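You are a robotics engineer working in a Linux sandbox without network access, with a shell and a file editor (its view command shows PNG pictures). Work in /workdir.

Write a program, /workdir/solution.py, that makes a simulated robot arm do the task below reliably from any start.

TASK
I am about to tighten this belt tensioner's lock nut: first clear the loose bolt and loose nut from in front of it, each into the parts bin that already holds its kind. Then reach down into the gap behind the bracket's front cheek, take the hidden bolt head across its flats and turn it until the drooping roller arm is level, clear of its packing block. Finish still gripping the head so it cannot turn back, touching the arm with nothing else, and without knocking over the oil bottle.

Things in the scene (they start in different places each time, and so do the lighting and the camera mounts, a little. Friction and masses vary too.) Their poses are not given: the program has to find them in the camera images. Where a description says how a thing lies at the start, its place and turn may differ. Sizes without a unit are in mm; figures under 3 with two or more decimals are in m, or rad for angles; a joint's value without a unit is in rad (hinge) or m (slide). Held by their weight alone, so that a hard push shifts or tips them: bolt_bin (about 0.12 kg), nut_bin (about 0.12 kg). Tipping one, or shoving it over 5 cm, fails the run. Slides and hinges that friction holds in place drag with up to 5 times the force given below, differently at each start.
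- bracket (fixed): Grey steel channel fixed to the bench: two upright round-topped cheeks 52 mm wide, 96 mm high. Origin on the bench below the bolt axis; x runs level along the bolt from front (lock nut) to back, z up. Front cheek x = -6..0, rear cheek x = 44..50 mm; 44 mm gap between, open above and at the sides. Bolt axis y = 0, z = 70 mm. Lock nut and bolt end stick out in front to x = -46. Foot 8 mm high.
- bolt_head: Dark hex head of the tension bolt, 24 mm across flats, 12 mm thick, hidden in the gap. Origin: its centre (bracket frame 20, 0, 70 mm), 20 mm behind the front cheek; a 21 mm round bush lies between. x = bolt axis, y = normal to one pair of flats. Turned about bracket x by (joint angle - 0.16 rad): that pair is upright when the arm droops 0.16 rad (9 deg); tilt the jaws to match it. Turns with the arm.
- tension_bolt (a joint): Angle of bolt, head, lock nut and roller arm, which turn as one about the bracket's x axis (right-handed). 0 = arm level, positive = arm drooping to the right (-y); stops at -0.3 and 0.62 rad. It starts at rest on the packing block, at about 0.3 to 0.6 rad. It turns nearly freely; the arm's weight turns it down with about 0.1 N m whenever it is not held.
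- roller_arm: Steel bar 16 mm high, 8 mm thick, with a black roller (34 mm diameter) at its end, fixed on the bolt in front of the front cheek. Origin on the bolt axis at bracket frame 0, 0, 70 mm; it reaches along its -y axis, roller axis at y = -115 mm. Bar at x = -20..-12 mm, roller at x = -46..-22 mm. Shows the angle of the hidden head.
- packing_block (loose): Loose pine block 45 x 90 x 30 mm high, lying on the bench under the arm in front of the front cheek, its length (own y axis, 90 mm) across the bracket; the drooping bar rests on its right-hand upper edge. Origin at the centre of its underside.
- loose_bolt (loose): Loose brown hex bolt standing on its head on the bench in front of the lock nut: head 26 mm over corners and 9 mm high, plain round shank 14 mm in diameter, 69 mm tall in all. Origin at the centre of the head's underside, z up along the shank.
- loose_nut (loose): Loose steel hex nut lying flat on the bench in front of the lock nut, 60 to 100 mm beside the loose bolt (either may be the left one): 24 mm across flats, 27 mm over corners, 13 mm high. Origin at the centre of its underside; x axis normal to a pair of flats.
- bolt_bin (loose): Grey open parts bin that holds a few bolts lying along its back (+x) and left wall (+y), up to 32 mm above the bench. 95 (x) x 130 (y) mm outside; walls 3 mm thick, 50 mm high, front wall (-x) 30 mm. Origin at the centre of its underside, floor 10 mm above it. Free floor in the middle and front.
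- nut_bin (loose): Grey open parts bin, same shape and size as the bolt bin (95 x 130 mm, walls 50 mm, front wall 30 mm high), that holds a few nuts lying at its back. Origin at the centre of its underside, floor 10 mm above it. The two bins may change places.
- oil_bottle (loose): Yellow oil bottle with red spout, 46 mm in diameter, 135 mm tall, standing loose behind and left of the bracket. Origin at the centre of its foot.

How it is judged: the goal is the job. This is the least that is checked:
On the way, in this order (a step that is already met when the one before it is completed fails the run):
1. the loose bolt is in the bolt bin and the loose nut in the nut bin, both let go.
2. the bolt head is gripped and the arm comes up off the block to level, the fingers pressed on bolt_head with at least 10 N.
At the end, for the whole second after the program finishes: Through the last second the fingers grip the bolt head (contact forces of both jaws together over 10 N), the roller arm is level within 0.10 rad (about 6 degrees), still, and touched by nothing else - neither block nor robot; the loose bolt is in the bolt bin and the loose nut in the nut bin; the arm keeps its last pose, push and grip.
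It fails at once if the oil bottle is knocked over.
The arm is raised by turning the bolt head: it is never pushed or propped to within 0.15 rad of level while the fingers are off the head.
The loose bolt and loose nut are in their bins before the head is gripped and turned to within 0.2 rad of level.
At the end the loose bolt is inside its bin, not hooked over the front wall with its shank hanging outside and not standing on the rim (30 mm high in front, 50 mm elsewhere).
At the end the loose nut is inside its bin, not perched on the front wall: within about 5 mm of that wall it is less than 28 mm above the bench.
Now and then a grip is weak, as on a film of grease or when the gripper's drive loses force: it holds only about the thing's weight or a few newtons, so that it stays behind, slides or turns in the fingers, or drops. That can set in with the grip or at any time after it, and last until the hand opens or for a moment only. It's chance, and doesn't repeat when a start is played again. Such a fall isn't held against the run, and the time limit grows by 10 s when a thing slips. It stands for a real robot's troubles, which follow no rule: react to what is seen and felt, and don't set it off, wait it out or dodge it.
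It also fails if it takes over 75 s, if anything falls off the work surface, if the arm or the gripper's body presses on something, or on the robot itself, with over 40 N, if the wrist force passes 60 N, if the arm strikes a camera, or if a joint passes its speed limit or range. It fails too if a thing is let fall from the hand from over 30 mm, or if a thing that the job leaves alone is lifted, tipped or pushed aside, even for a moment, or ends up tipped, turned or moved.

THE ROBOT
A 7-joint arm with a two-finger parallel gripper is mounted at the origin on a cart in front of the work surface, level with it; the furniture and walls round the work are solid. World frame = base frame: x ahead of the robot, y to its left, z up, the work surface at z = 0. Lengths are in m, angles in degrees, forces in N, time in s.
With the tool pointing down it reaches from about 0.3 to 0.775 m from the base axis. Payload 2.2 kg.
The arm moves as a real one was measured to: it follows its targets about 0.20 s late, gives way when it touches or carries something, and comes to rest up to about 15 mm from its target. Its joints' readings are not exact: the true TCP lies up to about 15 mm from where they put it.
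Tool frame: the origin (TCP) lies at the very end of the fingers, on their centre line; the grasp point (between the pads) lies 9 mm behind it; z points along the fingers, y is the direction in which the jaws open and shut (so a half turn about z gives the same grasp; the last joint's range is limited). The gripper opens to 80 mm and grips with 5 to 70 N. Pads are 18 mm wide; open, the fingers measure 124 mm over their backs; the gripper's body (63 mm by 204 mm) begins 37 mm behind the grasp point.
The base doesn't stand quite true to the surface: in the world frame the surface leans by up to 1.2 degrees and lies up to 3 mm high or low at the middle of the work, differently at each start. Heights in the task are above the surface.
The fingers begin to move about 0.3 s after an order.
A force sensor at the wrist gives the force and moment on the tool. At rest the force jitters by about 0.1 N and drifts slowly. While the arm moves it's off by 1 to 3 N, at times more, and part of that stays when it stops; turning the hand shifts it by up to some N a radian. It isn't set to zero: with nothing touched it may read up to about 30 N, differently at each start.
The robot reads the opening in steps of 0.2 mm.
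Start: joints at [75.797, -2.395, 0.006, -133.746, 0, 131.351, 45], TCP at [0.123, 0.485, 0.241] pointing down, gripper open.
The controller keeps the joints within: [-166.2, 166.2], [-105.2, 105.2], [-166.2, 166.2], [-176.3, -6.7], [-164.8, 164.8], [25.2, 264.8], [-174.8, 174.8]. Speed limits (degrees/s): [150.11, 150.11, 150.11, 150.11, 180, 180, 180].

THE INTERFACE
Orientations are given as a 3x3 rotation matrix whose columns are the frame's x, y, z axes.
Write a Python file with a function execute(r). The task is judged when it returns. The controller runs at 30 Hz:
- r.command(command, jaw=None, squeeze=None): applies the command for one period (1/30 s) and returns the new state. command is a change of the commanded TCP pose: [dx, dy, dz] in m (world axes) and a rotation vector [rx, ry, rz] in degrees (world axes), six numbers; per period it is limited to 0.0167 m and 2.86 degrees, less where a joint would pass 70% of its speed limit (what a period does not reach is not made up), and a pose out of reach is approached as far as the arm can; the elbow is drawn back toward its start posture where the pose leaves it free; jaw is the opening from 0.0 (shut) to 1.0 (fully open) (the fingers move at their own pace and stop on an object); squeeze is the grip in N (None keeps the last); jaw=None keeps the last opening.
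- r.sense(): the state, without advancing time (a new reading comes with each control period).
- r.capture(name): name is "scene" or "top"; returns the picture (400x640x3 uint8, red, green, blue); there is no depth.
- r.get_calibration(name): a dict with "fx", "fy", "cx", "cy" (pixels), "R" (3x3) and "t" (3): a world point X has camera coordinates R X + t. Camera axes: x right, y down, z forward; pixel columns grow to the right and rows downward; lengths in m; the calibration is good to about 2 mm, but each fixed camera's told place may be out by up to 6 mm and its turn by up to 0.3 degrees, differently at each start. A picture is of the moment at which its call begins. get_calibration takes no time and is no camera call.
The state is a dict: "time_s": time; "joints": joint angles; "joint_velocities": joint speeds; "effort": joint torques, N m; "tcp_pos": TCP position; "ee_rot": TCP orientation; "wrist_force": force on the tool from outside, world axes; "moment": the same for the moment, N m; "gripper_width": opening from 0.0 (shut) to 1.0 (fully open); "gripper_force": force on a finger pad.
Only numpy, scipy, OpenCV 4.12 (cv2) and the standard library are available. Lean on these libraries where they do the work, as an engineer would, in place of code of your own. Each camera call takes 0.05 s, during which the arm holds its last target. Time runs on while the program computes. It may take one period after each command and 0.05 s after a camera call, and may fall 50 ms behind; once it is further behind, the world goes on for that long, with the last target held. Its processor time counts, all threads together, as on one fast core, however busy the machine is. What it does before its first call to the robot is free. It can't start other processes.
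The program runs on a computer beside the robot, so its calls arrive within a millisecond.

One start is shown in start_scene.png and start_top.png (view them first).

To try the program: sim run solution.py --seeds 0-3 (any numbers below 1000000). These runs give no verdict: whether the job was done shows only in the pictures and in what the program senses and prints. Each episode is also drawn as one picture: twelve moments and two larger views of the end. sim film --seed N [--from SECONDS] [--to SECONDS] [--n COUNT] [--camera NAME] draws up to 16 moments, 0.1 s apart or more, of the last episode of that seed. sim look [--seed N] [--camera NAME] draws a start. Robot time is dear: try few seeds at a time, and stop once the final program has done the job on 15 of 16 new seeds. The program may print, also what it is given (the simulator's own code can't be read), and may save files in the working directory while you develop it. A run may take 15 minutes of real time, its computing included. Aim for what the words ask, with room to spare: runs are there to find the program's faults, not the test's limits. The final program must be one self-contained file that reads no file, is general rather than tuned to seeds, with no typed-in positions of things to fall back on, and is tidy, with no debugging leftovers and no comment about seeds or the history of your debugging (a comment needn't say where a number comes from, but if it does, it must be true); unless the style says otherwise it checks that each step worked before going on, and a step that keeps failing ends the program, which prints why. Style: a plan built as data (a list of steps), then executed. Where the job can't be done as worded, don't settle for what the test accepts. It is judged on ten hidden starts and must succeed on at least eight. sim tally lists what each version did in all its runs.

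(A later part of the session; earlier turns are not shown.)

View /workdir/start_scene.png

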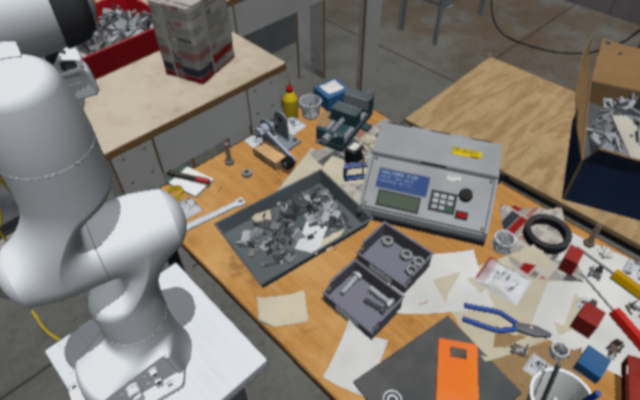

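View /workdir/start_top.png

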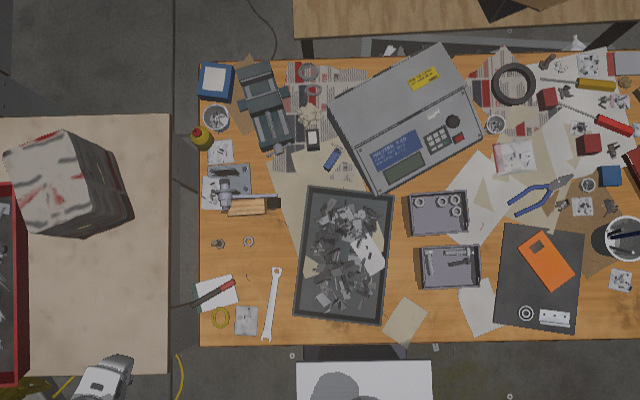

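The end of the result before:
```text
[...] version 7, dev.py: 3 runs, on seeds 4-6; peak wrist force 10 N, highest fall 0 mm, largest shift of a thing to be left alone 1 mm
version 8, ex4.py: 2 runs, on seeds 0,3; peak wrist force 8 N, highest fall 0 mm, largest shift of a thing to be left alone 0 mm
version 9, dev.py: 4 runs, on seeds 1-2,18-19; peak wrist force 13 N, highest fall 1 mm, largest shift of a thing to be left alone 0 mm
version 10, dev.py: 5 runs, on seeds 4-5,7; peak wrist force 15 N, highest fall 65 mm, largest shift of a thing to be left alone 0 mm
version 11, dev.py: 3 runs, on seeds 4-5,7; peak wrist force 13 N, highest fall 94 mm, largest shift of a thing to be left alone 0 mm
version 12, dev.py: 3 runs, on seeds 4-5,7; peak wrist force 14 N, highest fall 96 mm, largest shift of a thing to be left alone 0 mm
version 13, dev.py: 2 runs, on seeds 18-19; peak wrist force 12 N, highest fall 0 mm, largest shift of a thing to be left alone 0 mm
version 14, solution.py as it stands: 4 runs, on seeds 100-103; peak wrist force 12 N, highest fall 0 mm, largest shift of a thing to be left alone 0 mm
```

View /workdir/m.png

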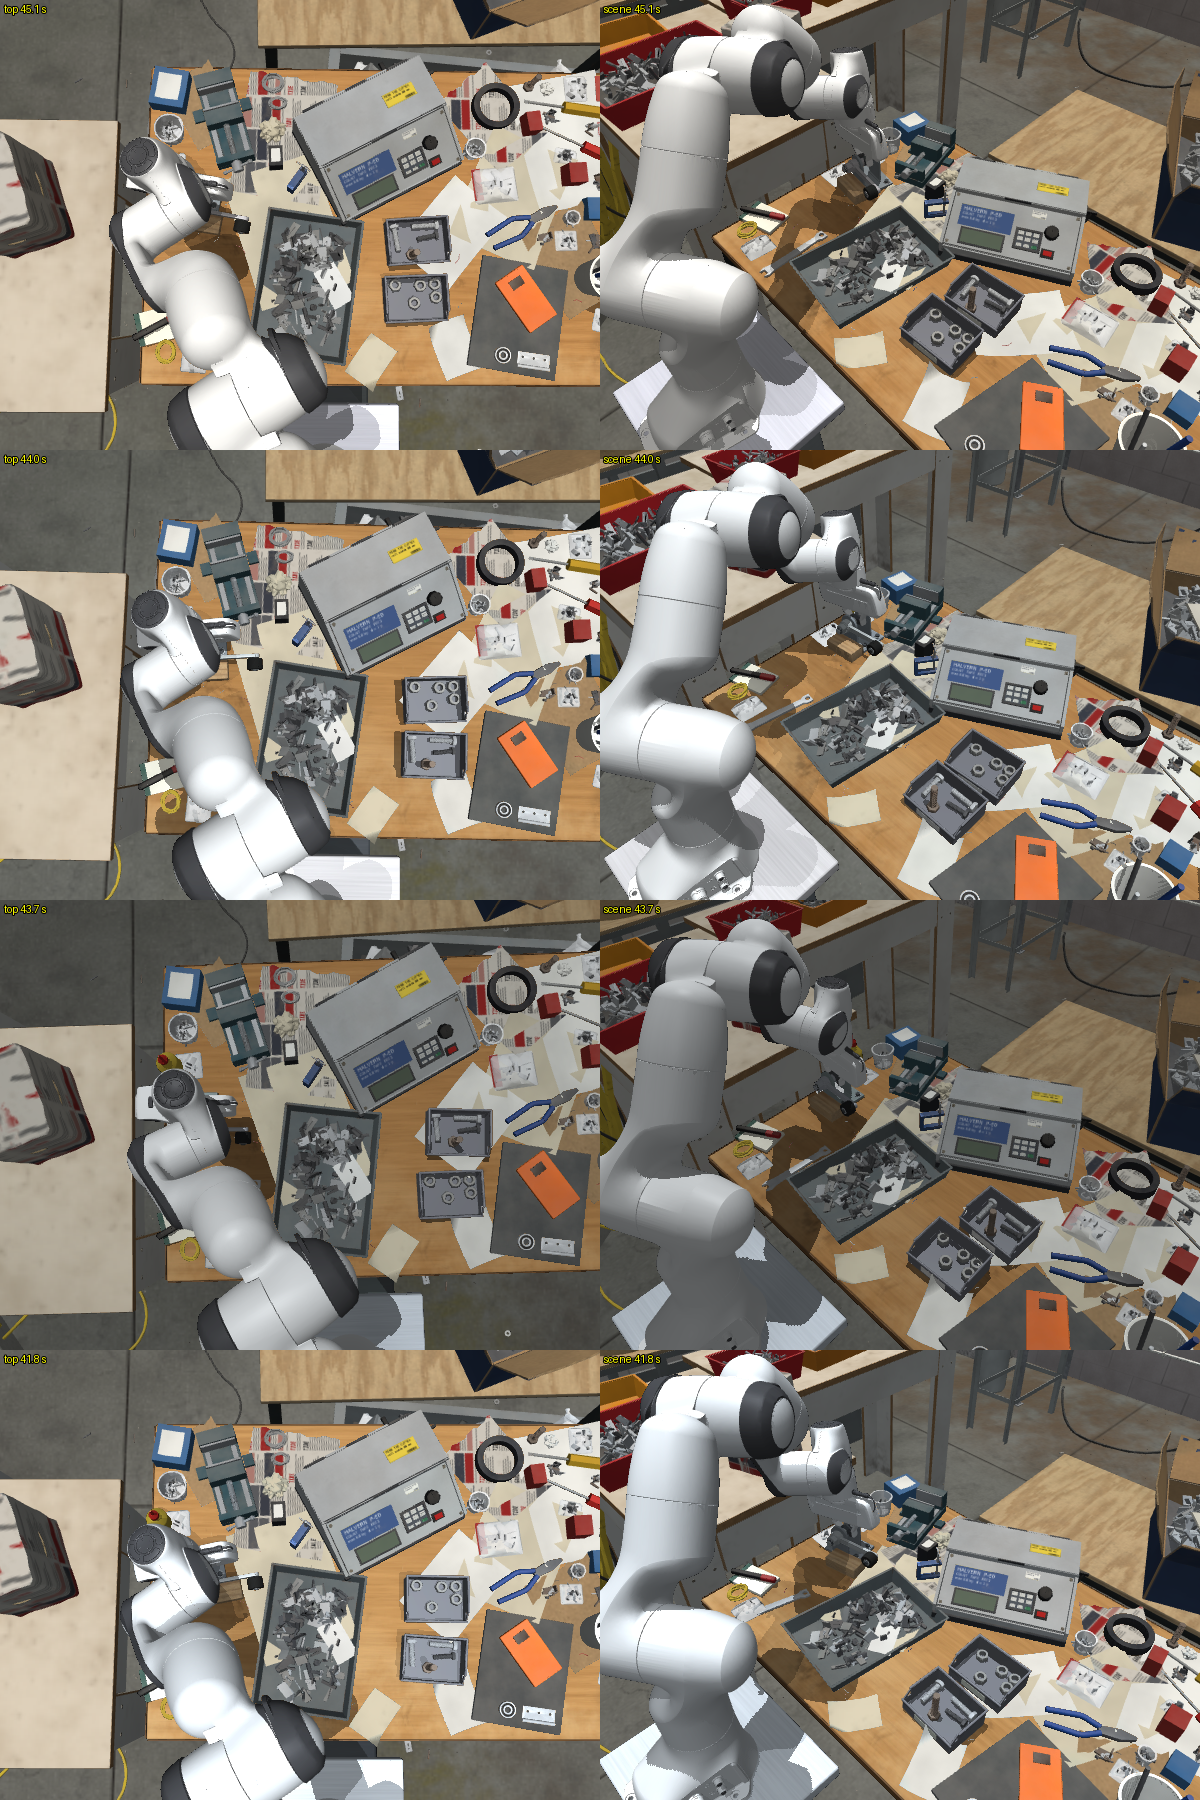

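```bash
cd /workdir && cat opt.json; sim run dev.py --seeds 102 2>&1 | tail -30; sim run solution.py --seeds 104-107 2>&1 | tail -40
```

```bash
cd /workdir && sed -n 365,782p solution.py
```

```text
{}
          advance (True, 'off target', array([-0.0601,  0.2424,  3.4241]))
          learn (True, array([-0.0034]), 'off', array([-4.491 ,  0.2567, -8.3014]))
          learn_height 
          grip (23.9, 29.8, 'err', array([1.4088, 1.2207, 1.0216]))
    22.7 put the nut in its bin
          patch 0.79      learn (True, array([0.125, 0.5  ]), 'off', array([ 1.0309,  6.8758, -4.267 ]))
          advance (True, 'off target', array([ 1.3247, -1.2031,  6.5163]))
    29.4 check the nut
          newcomer 106 of 107
    31.5 hover over the head
          patch 0.63      learn (True, array([-0.375, -0.625]), 'off', array([-2.5669,  6.5796, -4.313 ]))
    35.2 reach into the gap
          advance (False, 'off target', array([ 0.0814,  0.6597, -1.3029]))
    37.5 grip the head
          grip (24.5, 57.9, 'err', array([ 1.1877, -0.4444, -1.5471]))
       head shift [ 1.2703  0.2256 -2.8443] skew 0.208018270913446
    38.2 turn the arm level
          swing (True, 0.119)
          swing (False, 0.119)
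          seen 0.034      measure_droop (0.034, 'tilt', 0.119, 'w', 24.5, 57.6)
    41.8 check the hold
          seen 0.034      measure_droop (0.04, 'tilt', 0.119, 'w', 24.5, 57.5)
    Holding the arm +2.3 degrees from level.
    The side table is close: the jaws sit 12 degrees askew on the flats.
    Done.
          seen 0.044      measure_droop (0.046, 'tilt', 0.119, 'w', 24.5, 57.5)
    AFTER 0.04597483924809319
    /workdir/data/r_223987622.pkl
seed 102 drawn, picture: /workdir/pics/film_52_102.png
1 run
seed 104: ran (44.47 s, 0.62 s of it while the program computed)
  peaks (forces smoothed over 0.04 s; joint_speed as a share of its limit): {'wrist_N': 9.45, 'joint_speed': 0.69}
  printed:
    Holding the arm -0.7 degrees from level.
    Done.
seed 105: ran (25.18 s, 0.6 s of it while the program computed)
  peaks (forces smoothed over 0.04 s; joint_speed as a share of its limit): {'wrist_N': 10.36, 'joint_speed': 0.49}
  printed:
    7.1 s: 'pick up the bolt' failed: the fingers missed the bolt
    16.0 s: 'pick up the bolt' failed: something stops the hand above the bolt
    19.7 s: 'pick up the bolt' failed: something stops the hand above the bolt
    23.9 s: 'pick up the bolt' failed: something stops the hand above the bolt
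    Giving up: the job is not done.
seed 106: ran (54.76 s, 0.62 s of it while the program computed)
  peaks (forces smoothed over 0.04 s; joint_speed as a share of its limit): {'wrist_N': 12.44, 'joint_speed': 0.57}
  printed:
    37.8 s: 'grip the head' failed: the fingers are not on the head
    43.0 s: 'grip the head' failed: the fingers are not on the head
    48.2 s: 'grip the head' failed: the fingers are not on the head
    53.5 s: 'grip the head' failed: the fingers are not on the head
    Giving up: the job is not done.
seed 107: ran (43.68 s, 0.6 s of it while the program computed)
  peaks (forces smoothed over 0.04 s; joint_speed as a share of its limit): {'wrist_N': 9.8, 'joint_speed': 0.5}
  printed:
    Holding the arm -0.7 degrees from level.
    Done.
seed 104 drawn, picture: /workdir/pics/film_56_104.png
seed 105 drawn, picture: /workdir/pics/film_56_105.png
seed 106 drawn, picture: /workdir/pics/film_56_106.png
seed 107 drawn, picture: /workdir/pics/film_56_107.png
4 run
```

```text

def changes(name, now, before, wood):
    """Cells of a plan view that differ from an earlier one and have the colour of the bolt or the nut."""
    (warmth, light), (old_warmth, old_light) = now, before
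    tint = cv2.blur(warmth, (2, 2)) / wood
    if name == "bolt":
        return (excess(warmth, old_warmth) > 0.025) & (tint > 0.17) & (tint < 0.7)
    return ((excess(warmth, old_warmth) > 0.025) | (excess(light, old_light) > 0.06)) & (tint < 0.2)


def find_newcomer(name, changed):
    """Mask of the changed cells that belong to the part, which may be partly hidden."""
    changed = changed & (cv2.blur(changed.astype(np.float32), (3, 3)) > 0.3)
    cells = changed.astype(np.float32)
    score = cv2.filter2D(cells, -1, ring_kernel(-1, 6.5))
    if name == "nut":  # the nut is a compact patch of change, a shadow a wide one
        score -= cv2.filter2D(cells, -1, ring_kernel(10, 12))
    spot = peaks(score, 1, 5)[0]
    require(score[spot] > 0.06, f"the {name} is not to be seen")
    rows, columns = np.indices(score.shape)
    distance = np.hypot(rows - spot[0], columns - spot[1])
    if name == "nut":
        return changed & (distance < 8.5)
    labels, _ = ndimage.label(cv2.dilate(cells, np.ones((9, 9))))
    return changed & (labels == labels[changed][distance[changed].argmin()]) & (distance < 36)


def dark_patch(view, inside, outside):
    """Pixel shift that best puts the inside points on something darker than the paired outside ones."""
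    shift = np.zeros(2)
    for reach, step in ((12, 1.0), (1, 0.125)):
        steps = np.arange(-reach, reach + step / 2, step)
        shifts = shift + np.dstack(np.meshgrid(steps, steps)).reshape(-1, 1, 2)
        inner, outer = (sample(view.light, view.project(points) + shifts) for points in (inside, outside))
        scores = np.tanh((outer - inner) / 0.6).mean(1)
        shift = shifts[scores.argmax(), 0]
    return Fit(scores.max(), shift)


# ---------------------------------------------------------------- the arm

# Link length, twist and offset of each joint (modified Denavit-Hartenberg).
LINKS = ((0, 0, 0.333), (0, -90, 0), (0, 90, 0.316), (0.0825, 90, 0), (-0.0825, -90, 0.384), (0, 90, 0))
# Errors of six joint readings, then of the cameras' place and turn: the part that this arm always
# shows (calibrated against grips and touches), and the size of what varies from start to start.
USUAL_ERRORS = np.r_[-0.004, 0.003, 0.0115, -0.010, 0.035, -0.008, np.zeros(6)]
ERROR_SIZES = np.r_[[0.005] * 6, 0.004, 0.004, 0.006, [0.004] * 3]
# Share of each of the last commands that the arm has still to carry out, newest first.
LAG = np.r_[[1.0] * 4, 0.62 ** np.arange(1, 11)]
TRIM_ALL, TRIM_TURN, TRIM_NONE = np.eye(6), np.diag([0, 0, 0, 1, 1, 1]), np.zeros((6, 6))
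CREEP = 0.025  # speed at which contact is expected
JAW_SPAN = 80 * MM
PAD_DEPTH = 9 * MM
SENSOR_DEPTH = 215 * MM
# Dark patches of the hand in the tool frame: the disc on top of the wrist, and the pad that the open
# hand shows to the scene camera.
WRIST_CAP, WRIST_CAP_RADIUS = np.array([0, 0, -291.5]) * MM, 33.3 * MM
OPEN_PAD = np.array([-2.9, -43.2, -10.6]) * MM


def hand_points(opening):
    """Points that fill the finger tips and the gap between them, and the rest of the hand."""
    def filled(x, y, z, pitch=12):
        return box(*(np.linspace(a, b, int(np.ceil(abs(b - a) / pitch)) + 1) for a, b in (x, y, z)))
    inner = opening / 2 / MM
    tips = filled((-10, 10), (-inner - 13, inner + 13), (-3, -3), 3)
    roots = [filled((-10, 10), (side * inner, side * (inner + 22)), (-30, -46)) for side in (1, -1)]
    body = [filled((-24, 24), (-104, 100), (z, z)) for z in (-46, -70, -105)]
    wrist = [prism("z", 44, (-115, -150)), filled((-35, 35), (40, 88), (-115, -115))]
    return tips, np.vstack(roots + body + wrist)


def clearance(points, part):
    """Least distance from a convex part of each set of points, negative inside it."""
    faces = np.unique(ConvexHull(part).equations.round(6), axis=0)
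    return (points @ faces[:, :3].T + faces[:, 3]).max(-1).min(-1)


class Arm:
    """Closed-loop motion of the TCP in the cameras' frame."""

    def __init__(self, robot):
        self.robot = robot
        self.errors, self.covariance = USUAL_ERRORS, np.diag(ERROR_SIZES ** 2)
        self.sent = deque([np.zeros(6)] * len(LAG), len(LAG))
        self.wrenches = deque(maxlen=6)
        self.jaw, self.squeeze, self.jaw_due = 1.0, None, 0.0
        self.watch = None  # called every period; raises Failed when a grip is lost
        self.read(robot.sense())
        self.goal_pos, self.goal_rot = self.pos, self.rot

    def read(self, state):
        """Take in a state and correct its pose by the errors found so far."""
        self.state = state
        self.time = state["time_s"]
        self.width = state["gripper_width"] * JAW_SPAN
        self.wrenches.append(np.r_[state["wrist_force"], state["moment"]])
        rot, origin, axes, origins = np.eye(3), np.zeros(3), [], []
        for (length, twist, offset), angle in zip(LINKS, np.radians(state["joints"])):
            origin = origin + rot[:, 0] * length
            rot = rot @ turn("x", np.radians(twist)) @ turn("z", angle)
            origin = origin + rot[:, 2] * offset
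            axes.append(rot[:, 2])
            origins.append(origin)
        self.axes = np.vstack([axes, np.zeros((3, 3)), np.eye(3)])
        self.origins = np.vstack([origins, np.tile((np.mean(REACH), 0, 0), (6, 1))])
        self.pos = state["tcp_pos"] + self.sensitivity(state["tcp_pos"]) @ self.errors
        self.rot = from_vector(self.errors @ self.axes) @ state["ee_rot"]

    def sensitivity(self, point):
        """How each error moves a point of the hand."""
        columns = np.cross(self.axes, point - self.origins)
        columns[6:9] = np.eye(3)
        return columns.T

    def learn(self, point, gradient, miss, noise):
        """Kalman update from a measurement of a point of the hand that missed its forecast."""
        h = gradient @ self.sensitivity(point)
        spread = h @ self.covariance @ h.T + noise ** 2 * np.eye(len(h))
        if miss @ np.linalg.solve(spread, miss) > 5 ** 2:
            return False
        gain = self.covariance @ h.T @ np.linalg.inv(spread)
        self.errors = self.errors + gain @ miss
        self.covariance = self.covariance - gain @ h @ self.covariance
        pos, rot = self.pos, self.rot
        self.read(self.state)
        self.goal_pos, self.goal_rot = self.goal_pos + self.pos - pos, self.rot @ rot.T @ self.goal_rot
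        return True

    def learn_height(self, z):
        """The TCP is known by touch to be at this height."""
        return self.learn(self.pos, UP[None], np.array([z - self.pos[2]]), 1.0 * MM)

    def sight(self, view, centre, inside, outside, contrast, noise):
        """Look for a dark patch of the hand, given in the tool frame; True if it was seen."""
        point = self.pos + self.rot @ centre
        found = dark_patch(view, point + inside @ self.rot.T, point + outside @ self.rot.T)
        gradient = (view.project(point + np.eye(3) * MM) - view.project(point)).T / MM
        return found.score > contrast and self.learn(point, gradient, found.values, noise)

    def sight_cap(self, top):
        ring = prism("z", 1 / MM, (0,), 48)
        return self.sight(top, WRIST_CAP, ring * (WRIST_CAP_RADIUS - 2 * MM),
                          ring * (WRIST_CAP_RADIUS + 2 * MM), contrast=0.4, noise=0.4)

    def sight_pad(self, scene):
        ring = prism("z", 1 / MM, (0,), 24)[:, [0, 2, 1]]
        return self.sight(scene, OPEN_PAD, ring * 5 * MM, ring * 15 * MM, contrast=0.25, noise=0.8)

    def pending(self):
        """The part of the commands sent that the arm has still to carry out."""
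        return LAG @ np.array(self.sent)

    def tick(self, pos=None, rot=None, trim=TRIM_ALL):
        """One period toward a pose; trim selects the directions in which offsets are servoed out."""
        pos = self.goal_pos if pos is None else pos
        rot = self.goal_rot if rot is None else rot
        pending = self.pending()
        offset = np.r_[self.goal_pos - self.pos, between(self.goal_rot, self.rot)] - pending
        haste = np.linalg.norm(pending * (1, 1, 1, 0.2, 0.2, 0.2)) / (12 * MM)
        change = np.r_[pos - self.goal_pos, between(rot, self.goal_rot)] + trim @ offset * 0.2 / (1 + haste ** 2)
        self.sent.appendleft(change)
        self.goal_pos, self.goal_rot = pos, rot
        self.read(self.robot.command(np.r_[change[:3], np.degrees(change[3:])], self.jaw, self.squeeze))
        if self.watch:
            self.watch()

    def wait(self, seconds, trim):
        for _ in range(round(seconds * RATE)):
            self.tick(trim=trim)

    def wrench(self, periods=6):
        return np.mean(list(self.wrenches)[-periods:], 0)

    def move(self, pos, rot=None, speed=0.3):
        """Smooth straight move at a mean speed; it stops if the hand runs into something."""
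        start_pos, start_rot, rest = self.goal_pos, self.goal_rot, self.wrench()
        swing = np.zeros(3) if rot is None else between(rot, start_rot)
        length = np.linalg.norm(pos - start_pos)
        seconds = max(length / speed, np.linalg.norm(swing) / 0.9, 2.2 * np.sqrt(length), 0.15)
        for u in np.linspace(0, 1, int(seconds * RATE) + 1)[1:]:
            self.tick(start_pos + eased(u) * (pos - start_pos), from_vector(eased(u) * swing) @ start_rot)
            if np.linalg.norm((self.wrench(2) - rest)[:3]) > 20:
                self.halt()
                raise Failed("the hand ran into something")

    def settle(self, tolerance):
        """Wait until the TCP rests at its goal."""
        calm = 0
        for _ in range(2 * RATE):
            self.tick()
            close = (np.linalg.norm(self.goal_pos - self.pos) < tolerance
                     and np.linalg.norm(between(self.goal_rot, self.rot)) < 10 * tolerance)
            calm = calm + 1 if close else 0
            if calm >= 3:
                return
        require(np.linalg.norm(self.goal_pos - self.pos) < 3 * tolerance, "the arm does not reach its goal")

    def halt(self):
        """Take back what the arm has still to carry out, so that it stays where it is."""
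        pending = self.pending()
        periods = int(np.linalg.norm(pending * (1, 1, 1, 0.3, 0.3, 0.3)) / (12 * MM)) + 1
        for _ in range(periods):
            self.tick(self.goal_pos - pending[:3] / periods,
                      from_vector(-pending[3:] / periods) @ self.goal_rot, TRIM_NONE)
        self.wait(0.2, TRIM_NONE)
        self.goal_pos = self.pos

    def unload(self, direction, rest):
        """Ease off a contact until the hand hardly presses on it."""
        for _ in range(12):
            if (rest - self.wrench(2))[:3] @ direction < 1.5:
                break
            self.tick(self.goal_pos - direction * MM / 2, trim=TRIM_NONE)
        self.goal_pos = self.pos

    def advance(self, target, beyond=0.0):
        """Go along the fingers to a target, or beyond it, and stop on contact; True if there was any.

        The move slows to a creep but never stops or turns back on the way, because joints that
        stick would pull the hand off its line.
        """
        direction, rest, speed = self.goal_rot[:, 2], self.wrench(), 0.0
        trim = TRIM_ALL - np.outer(*[np.r_[direction, 0, 0, 0]] * 2)
        for _ in range(8 * RATE):
            left = (target - self.pos - self.pending()[:3]) @ direction
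            if left < -beyond:
                self.wait(0.3, trim)
                self.goal_pos = self.pos
                return False
            speed = min(speed + 0.015, np.clip(3 * (left - 0.02), CREEP, 0.12))
            aside = trim[:3, :3] @ (target - self.goal_pos)
            self.tick(self.goal_pos + direction * speed / RATE + 0.25 * aside, trim=trim)
            if (rest - self.wrench(2))[:3] @ direction > 2.5 + 30 * speed:
                self.halt()
                self.unload(direction, rest)
                return True
        raise Failed("the arm does not advance")

    def set_jaw(self, opening, squeeze=None):
        self.jaw, self.squeeze = opening / JAW_SPAN, squeeze
        self.jaw_due = self.time + 0.45

    def await_jaw(self):
        """Wait until the fingers have stopped."""
        widths = deque([self.width + 1], 4)
        while self.time < self.jaw_due + 2 and (self.time < self.jaw_due or np.ptp(widths) > 0.3 * MM):
            self.tick(trim=TRIM_NONE)
            widths.append(self.width)


# ---------------------------------------------------------------- the job

TRAVEL_HEIGHT = 0.135
PART_SQUEEZE = 30
HEAD_SQUEEZE = 60
SIDE_ROOM = 0.112  # room that the hand needs between the head and the side table with the arm level
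SIDE_ROOM_PER_RAD = 0.063
MAX_SKEW = 0.3
LEVEL_AIM = 0.04

# A way to take a loose part: TCP height (nil: on what it lies on), width between the pads, the hand's
# yaws relative to the part that are square to it, and the part's spot and the hand's yaw in the bin.
# A lying bolt is let go a little above the floor, where the fingers cannot wedge in the bin.
Grasp = namedtuple("Grasp", "height width square spot yaw")
STANDING_BOLT = Grasp(48 * MM, 14 * MM, None, np.array([-19, 10, 0]) * MM, 0.0)
LYING_BOLT = Grasp(0.0, 14 * MM, np.pi * np.arange(-2, 3), np.array([-16, -6, 15]) * MM, np.pi / 2)
BOLT_BY_ENDS = Grasp(0.0, 69 * MM, np.pi * np.arange(-2.5, 3), np.array([-19, -4, 15]) * MM, 0.0)
FLAT_NUT = Grasp(0.0, 24 * MM, np.pi / 3 * np.arange(-4.5, 5), np.array([-12, 5, 0]) * MM, 0.0)
Part = namedtuple("Part", "pose grasps")


class Job:
    """What is known about the bench, and the actions from which the plan is made."""

    def __init__(self, robot):
        self.robot, self.arm = robot, Arm(robot)
        self.lookout = self.arm.pos, self.arm.rot
        self.scene_shift = np.zeros(3)
        self.parts = {}  # loose parts that wait to be picked up at a known place
        self.held = None  # the Grasp by which a loose part is being carried
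        self.on_head = False
        self.lost, self.tried_yaws, self.extra_skew = set(), [], 0.0

    def look(self, camera):
        return View(self.robot.capture(camera), self.robot.get_calibration(camera),
                    self.scene_shift if camera == "scene" else 0.0)

    def bench_height(self, point):
        return self.bracket[2] + self.slope @ (point[:2] - self.bracket[:2])

    def above(self, point, height):
        return np.r_[point[:2], self.bench_height(point) + height]

    def rise(self):
        """Straight up to travel height."""
        arm = self.arm
        top = self.above(arm.goal_pos, TRAVEL_HEIGHT)
        if top[2] > arm.goal_pos[2] + 5 * MM:
            arm.move(top)

    def travel(self, pos, yaw):
        """Move with the hand upright, turning it the way that keeps the last joint in range."""
        arm = self.arm
        x_axis = arm.goal_rot[:, 0]
        now = (np.arctan2(x_axis[1], x_axis[0]) + 2) % (2 * np.pi) - 2
        if abs(yaw - now) > 0.9 * np.pi:
            arm.move((arm.goal_pos + pos) / 2, turn("z", (now + yaw) / 2) @ DOWN)
        arm.move(pos, turn("z", yaw) @ DOWN)

    def survey(self):
        """Find everything in the first pictures, and a station above the loose parts for the hand."""
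        self.scene_shift = np.zeros(3)
        top, scene = self.look("top"), self.look("scene")
        self.bracket, self.scene_shift = add_height(top, scene, bracket_at, find_bracket(top))
        self.bins = {name: add_height(top, scene, at_pose(BIN), pose)[0]
                     for name, pose in find_bins(top, self.bracket).items()}
        offset = np.mean([pose[:3] for pose in self.bins.values()], 0) - self.bracket[:3]
        self.slope = offset[:2] * offset[2] / (offset[:2] @ offset[:2])
        self.side_table = find_side_table(top, self.bracket)
        poses = find_loose_parts(top, self.bracket)
        self.parts = {"bolt": Part(poses["bolt"], [STANDING_BOLT]), "nut": Part(poses["nut"], [FLAT_NUT])}
        self.first_places = [top.slide(pose[:3] + 0.02 * UP, pose[2]) for pose in poses.values()]
        self.wood = np.median(plan_view(top, level_grid(poses["nut"], 0, 0.04, 0.04))[0])
        self.first_picture = top
        middle = np.mean([pose[:2] for pose in poses.values()], 0)
        self.station = self.above(np.minimum(middle, (np.inf, self.side_table - 0.13)), TRAVEL_HEIGHT)

    def sight_hand(self):
        """Find the true hand in both pictures, above the loose parts."""
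        arm = self.arm
        arm.set_jaw(JAW_SPAN)
        if arm.goal_pos[2] > self.station[2] + 0.05:
            self.travel(self.station + 0.06 * UP, 0)
        self.travel(self.station, 0)
        arm.settle(3 * MM)
        top, scene = self.look("top"), self.look("scene")
        self.bins_picture, self.bins_then = top, dict(self.bins)
        require(arm.sight_cap(top), "cannot see the wrist")
        require(arm.sight_pad(scene), "cannot see the finger pad")

    def changes_at_bins(self, name, top, grid):
        """Changes since the bins were last pictured, allowing for their having shifted."""
        now = plan_view(top, grid)
        changed = changes(name, now, plan_view(self.bins_picture, grid), self.wood)
        for kind, old_pose in self.bins_then.items():
            pose = self.bins[kind] = fit(top, at_pose(BIN), self.bins[kind], (0.015, 0.015, 0, 0.15)).values
            before = plan_view(self.bins_picture, placed(relative(grid, pose), old_pose))
            changed &= changes(name, now, before, self.wood) | (outside_bin(grid, pose) > 0.02)
        return changed

    def outside_bins(self, points):
        return np.min([outside_bin(points, pose) for pose in self.bins.values()], 0)

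    def search(self, name, top):
        """Points of the bench that a lost part covers, from what has changed since the first picture."""
        grid = level_grid(np.r_[self.above(np.array([0.47, 0]), 0), 0], 0.01, 0.26, 0.42)
        warmth, light = plan_view(self.first_picture, grid)
        for place in self.first_places:
            warmth[np.linalg.norm(grid[..., :2] - place[:2], axis=-1) < 0.028] = self.wood
        changed = np.where(self.outside_bins(grid) < 0.03, self.changes_at_bins(name, top, grid),
                           changes(name, plan_view(top, grid), (warmth, light), self.wood))
        for other in self.parts.values():
            changed &= np.linalg.norm(grid[..., :2] - other.pose[:2], axis=-1) > 0.022
        return grid[find_newcomer(name, changed)]

    def part_from(self, name, top, points):
        """How the part lies that covers these points."""
        axis = np.r_[np.linalg.eigh(np.cov(points[:, :2].T))[1][:, 1], 0]
        along = (points - points.mean(0)) @ axis
        centre = points.mean(0) + axis * (along.min() + along.max()) / 2
        base = self.above(top.slide(centre, self.bench_height(centre) + 0.01), 0)
        if name == "nut":
            return Part(fit_part(top, name, base, 0.6).values, [FLAT_NUT])
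        if np.ptp(along) < 42 * MM and len(points) > 90:
            return Part(fit_part(top, name, base, 0.6).values, [STANDING_BOLT])
        return Part(np.r_[base, np.arctan2(axis[1], axis[0])], [LYING_BOLT, BOLT_BY_ENDS])

    def find_part(self, name):
        """Look for a lost part with the arm out of the way; one that fell into its own bin is left there."""
        arm, waypoint = self.arm, np.r_[self.station[:2], self.lookout[0][2]]
        self.lost.add(name)
        self.rise()
        arm.set_jaw(JAW_SPAN)
        if arm.goal_pos[1] < self.station[1] + 0.1:
            arm.move(waypoint, DOWN, 0.4)
        arm.move(*self.lookout)
        arm.settle(6 * MM)
        top = self.look("top")
        points = self.search(name, top)
        if np.percentile(outside_bin(points, self.bins[name]), 97) > -2 * MM:
            self.parts[name] = self.part_from(name, top, points)
        arm.move(waypoint, DOWN)

    def room_for_hand(self, name, tips, rest):
        """Clearance of each placing of the hand. The light bins may be nudged, but not stood on."""
        table = box((0, 800), (0, 300), (-100, SIDE_TABLE_HEIGHT / MM)) + (0, self.side_table, self.bracket[2])
        firm = [*bracket_at(self.bracket), placed(BLOCK_ZONE, self.bracket), table]
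        for other in self.parts.keys() - {name}:
            firm += at_pose(SHAPES[other])(self.parts[other].pose)
        walls = [wall for pose in self.bins.values() for wall in at_pose(BIN_WALLS)(pose)]
        centre, room = tips[0].mean(0), np.full(len(tips), 15 * MM)
        for points, parts in ((np.hstack([tips, rest]), firm), (tips, walls)):
            for part in parts:
                if np.linalg.norm(np.clip(centre, part.min(0), part.max(0)) - centre) < 0.13:
                    room = np.minimum(room, clearance(points, part))
        return room

    def choose_grasp(self, name, part, floor):
        """Grasp, opening and yaw for a pick: clear of everything, square to the part and not yet tried.

        A part that was lost lies among things of unknown shape, so there the finger tips also keep
        to bare wood where they can.
        """
        lost, options = name in self.lost, []
        for rank, grasp in enumerate(part.grasps):
            yaws = np.radians(np.arange(-75, 126, 5.0))
            square = yaws if grasp.square is None else part.pose[3] + grasp.square
```

View /workdir/pics/film_56_105.png

View /workdir/pics/film_56_106.png

```bash
cd /workdir && cat dev.py; cat tr.py; ls; ls data | tail -50; sed -n 335,366p solution.py
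```

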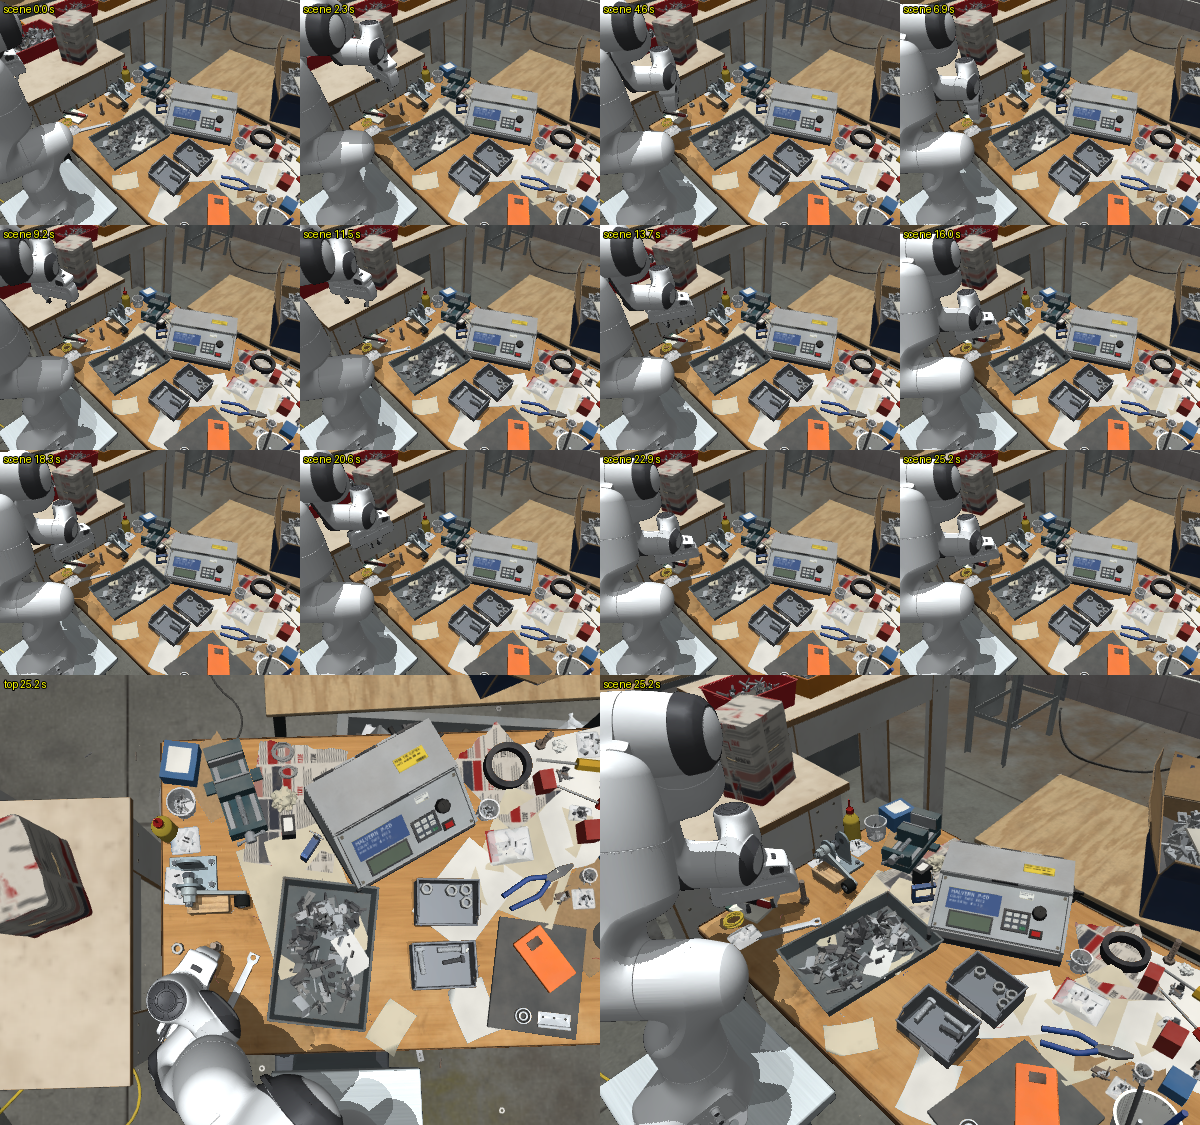

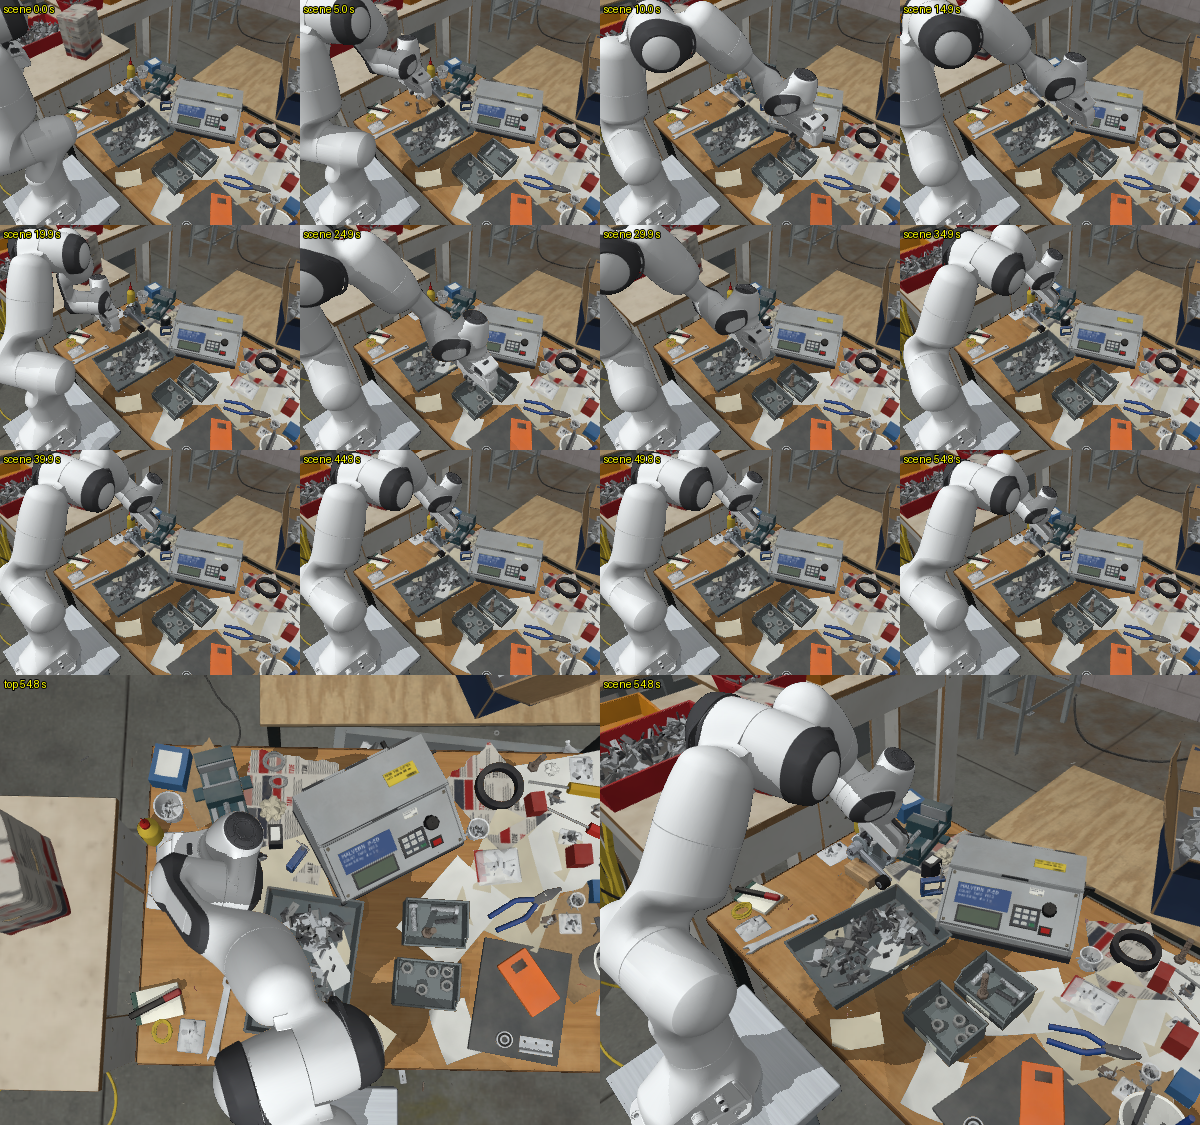

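```text
exec(open('/workdir/solution.py').read())
import pickle,time,os,json
np.set_printoptions(legacy='1.25',precision=4,suppress=True,linewidth=200)
OPT=json.load(open('/workdir/opt.json')) if os.path.exists('/workdir/opt.json') else {}
_execute=execute
LOG=dict(states=[],shots=[],ev=[])
CUR={}
class Proxy:
    def __init__(s,r): s.r=r; s.drop=0
    def sense(s): return s.r.sense()
    def get_calibration(s,n): return s.r.get_calibration(n)
    def capture(s,n):
        im=s.r.capture(n); a=CUR['job'].arm
        LOG['shots'].append(dict(cam=n,im=im,cal=s.r.get_calibration(n),t=a.time,pos=a.pos,rot=a.rot,state=a.state,step=CUR['step'])); return im
    def command(s,c,jaw=None,squeeze=None):
        a=CUR['job'].arm
        if a.time>73.5 and CUR['step']!='end': raise RuntimeError('late')
        for f in OPT.get('drop',[]):
            if not f.get('done') and CUR['step']==f['step'] and (a.time-CUR['t0'])>f['t']:
                f['done']=1; s.drop=12; s.w=f.get('w',a.width+.008)/.08; print('INJECT',a.pos)
        for f in OPT.get('weak',[]):
            if not f.get('on') and CUR['step']==f['step'] and (a.time-CUR['t0'])>f['t']: f['on']=1; print('WEAK')
            if f.get('on')==1:
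                if jaw>0: f['on']=2
                else: squeeze=5
        if s.drop: s.drop-=1; jaw=s.w
        st=s.r.command(c,jaw,squeeze); LOG['states'].append(dict(st,goal=a.goal_pos,pos=a.pos,rot=a.rot,grot=a.goal_rot,step=CUR['step'])); return st
def wrap(cls,name,fmt):
    f=getattr(cls,name)
    def g(self,*a,**k):
        r=f(self,*a,**k); print('     ',name,fmt(self,a,r)); return r
    setattr(cls,name,g)
wrap(Arm,'learn',lambda s,a,r:(r,a[2],'off',(s.pos-s.state['tcp_pos'])*1e3))
wrap(Arm,'advance',lambda s,a,r:(r,'off target',(s.pos-a[0])*1e3))
wrap(Arm,'learn_height',lambda s,a,r:LOG['ev'].append((a[0],s.state)) or '')
wrap(Job,'choose_grasp',lambda s,a,r:(r[0].height,r[0].width,round(r[1],3),np.degrees(r[2]).round(),a[1].pose))
wrap(Job,'grip',lambda s,a,r:(round(s.arm.width*1e3,1),round(s.arm.state['gripper_force'],1),'err',(s.arm.pos-s.arm.goal_pos)*1e3))
wrap(Job,'measure_droop',lambda s,a,r:(round(r,3),'tilt',round(s.tilt,3),'w',round(s.arm.width*1e3,1),round(s.arm.state['gripper_force'],1)))
wrap(Job,'swing',lambda s,a,r:(r,round(s.tilt,3)))
_fd=find_droop
def find_droop(*a):
    r=_fd(*a); print('      seen',round(r-CUR['job'].slope[1],3),end=''); return r
_dp=dark_patch
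def dark_patch(*a):
    r=_dp(*a); print('      patch',round(r.score,2),end=''); return r
def stepper(st):
    def act(job,*a):
        CUR.update(job=job,step=st.name,t0=job.arm.time); print('%.1f %s'%(job.arm.time,st.name))
        st.action(job,*a)
        if st.name.startswith('survey'): print('   bracket',job.bracket,'gap',round(job.side_table-placed(HEAD,job.bracket)[1],4),'slope',job.slope)
        if st.name.startswith('grip the'): print('   head shift',(job.head-placed(HEAD,job.bracket))*1e3,'skew',job.skew)
    return st._replace(action=act)
PLAN=[stepper(s) for s in PLAN if not any(k in s.name for k in OPT.get('skip',[]))]
_fn=find_newcomer
def find_newcomer(n,c):
    LOG['ev'].append(('mask',c)); m=_fn(n,c); print('      newcomer',m.sum(),'of',c.sum()); return m
def execute(r):
    try: _execute(Proxy(r))
    finally:
        j=CUR['job']; CUR['step']='end'; p=Proxy(r)
        if j.on_head:
            j.arm.watch=None; j.arm.wait(1.2,TRIM_NONE); print('AFTER',j.measure_droop())
        p.capture('top'); p.capture('scene')
        LOG['job']={k:getattr(j,k,None) for k in('bracket','bins','slope','scene_shift','side_table','head','first_places','bins_then','wood')}
        fn='/workdir/data/r_%d.pkl'%(time.time_ns()//10**6%10**9); pickle.dump(LOG,open(fn,'wb')); print(fn)
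import pickle,sys,numpy as np
np.set_printoptions(precision=1,suppress=True,linewidth=200)
L=pickle.load(open(sys.argv[1],'rb'));a,b,n=map(float,sys.argv[2:5])
S=[s for s in L['states'] if a<=s['time_s']<=b];f0=S[0]['wrist_force'];m0=S[0]['moment']
for s in S[::int(n)]:
    z=s['rot'][:,2];g=s['grot'][:,2]
    print('%.2f'%s['time_s'],s['pos']*1e3,(s['pos']-s['goal'])*1e3,'F',s['wrist_force']-f0,'M',(s['moment']-m0)*10,'w %.1f %.0f'%(s['gripper_width']*80,s['gripper_force']),'tilt %.3f %.3f'%(np.arctan2(z[1],-z[2]),np.arctan2(g[1],-g[2])),s['step'][:8])
cal.py
cal2.py
cal3.py
data
dbg.py
dev.py
ex1.py
ex2.py
ex3.py
ex4.py
geo.py
grab.py
lib0.py
lib1.py
m.png
mont.py
opt.json
pics
solution.py
start_scene.png
start_top.png
t1.py
t2.py
t3.py
t4.py
t5.py
t6.py
tr.py
v1.py
v2.py
v3.py
v4.py
v5.py
v6.py
vis.py
c_221765257.pkl
c_221778263.pkl
ex1_1799220018225355615.pkl
ex2_1799220454670813034.pkl
g_1799219744288353713.pkl
g_1799219746355935884.pkl
g_1799219781404184065.pkl
g_1799219783526823565.pkl
g_1799219784108845171.pkl
g_1799219785095316402.pkl
g_1799219791216198486.pkl
g_1799219796799704213.pkl
g_1799219797156460039.pkl
g_1799219797719413049.pkl
g_1799219802144898291.pkl
g_1799219806777286012.pkl
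g_1799219807568754564.pkl
g_1799219808376632341.pkl
g_1799219813590189690.pkl
g_1799219818784862917.pkl
g_1799219819845107179.pkl
g_1799219820184021111.pkl
g_1799219825963619882.pkl
g_1799219826241789757.pkl
r_221108228.pkl
r_221124456.pkl
r_221250835.pkl
r_221254035.pkl
r_221377924.pkl
r_222048343.pkl
r_222070316.pkl
r_222106630.pkl
r_222109501.pkl
r_222227833.pkl
r_222232835.pkl
r_222408534.pkl
r_222546197.pkl
r_222911050.pkl
r_223122217.pkl
r_223147380.pkl
r_223338673.pkl
r_223440603.pkl
r_223481691.pkl
r_223625292.pkl
r_223665769.pkl
r_223987622.pkl
        if len(found) < 3 and all(np.hypot(*(f.values[:2] - start[:2])) > 0.08 for f in found):
            found.append(fit(top, at_pose(BIN), start, (0.008, 0.008, 0, 0.1)))
    pair = sorted(found, key=lambda f: -f.score)[:2]
    require(len(pair) == 2 and pair[1].score > 0.6, "the two bins are not in the picture")
    rings = [ring_score(top, f.values) for f in pair]
    require(abs(rings[0] - rings[1]) > 0.03, "cannot tell the bolt bin from the nut bin")
    return {name: pair[i].values for name, i in zip(("bolt", "nut"), np.argsort(rings))}


def find_droop(scene, bracket):
    """The arm's angle at which its black roller covers the darkest, greyest pixels."""
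    droops = np.arange(-0.3, 0.65, 0.005)
    roller = np.vstack([prism("x", radius, (-43, -25), 12, (-115, 0)) for radius in (5, 13)])
    pixels = scene.project(placed(np.array([on_bolt(roller, droop) for droop in droops]), bracket))
    paleness = (sample(scene.light, pixels) + 2 * sample(scene.warmth, pixels)).mean(1)
    return droops[paleness.argmin()]


def find_side_table(top, bracket):
    """The y of the side table's edge: the sharpest step to a bright top left of the bracket."""
    grid = level_grid((bracket[0], bracket[1] + 0.14, bracket[2], 0), SIDE_TABLE_HEIGHT, 0.05, 0.06, MM / 2)
    rise = ndimage.gaussian_filter1d(plan_view(top, grid)[1].mean(0), 2, order=1)
    return grid[0, rise.argmax(), 1]


def excess(image, earlier):
    """How far each value lies outside the range of the earlier values around it."""
    around = np.ones((3, 3))
    return np.maximum(image - cv2.dilate(earlier, around), cv2.erode(earlier, around) - image).clip(0)


def changes(name, now, before, wood):
```

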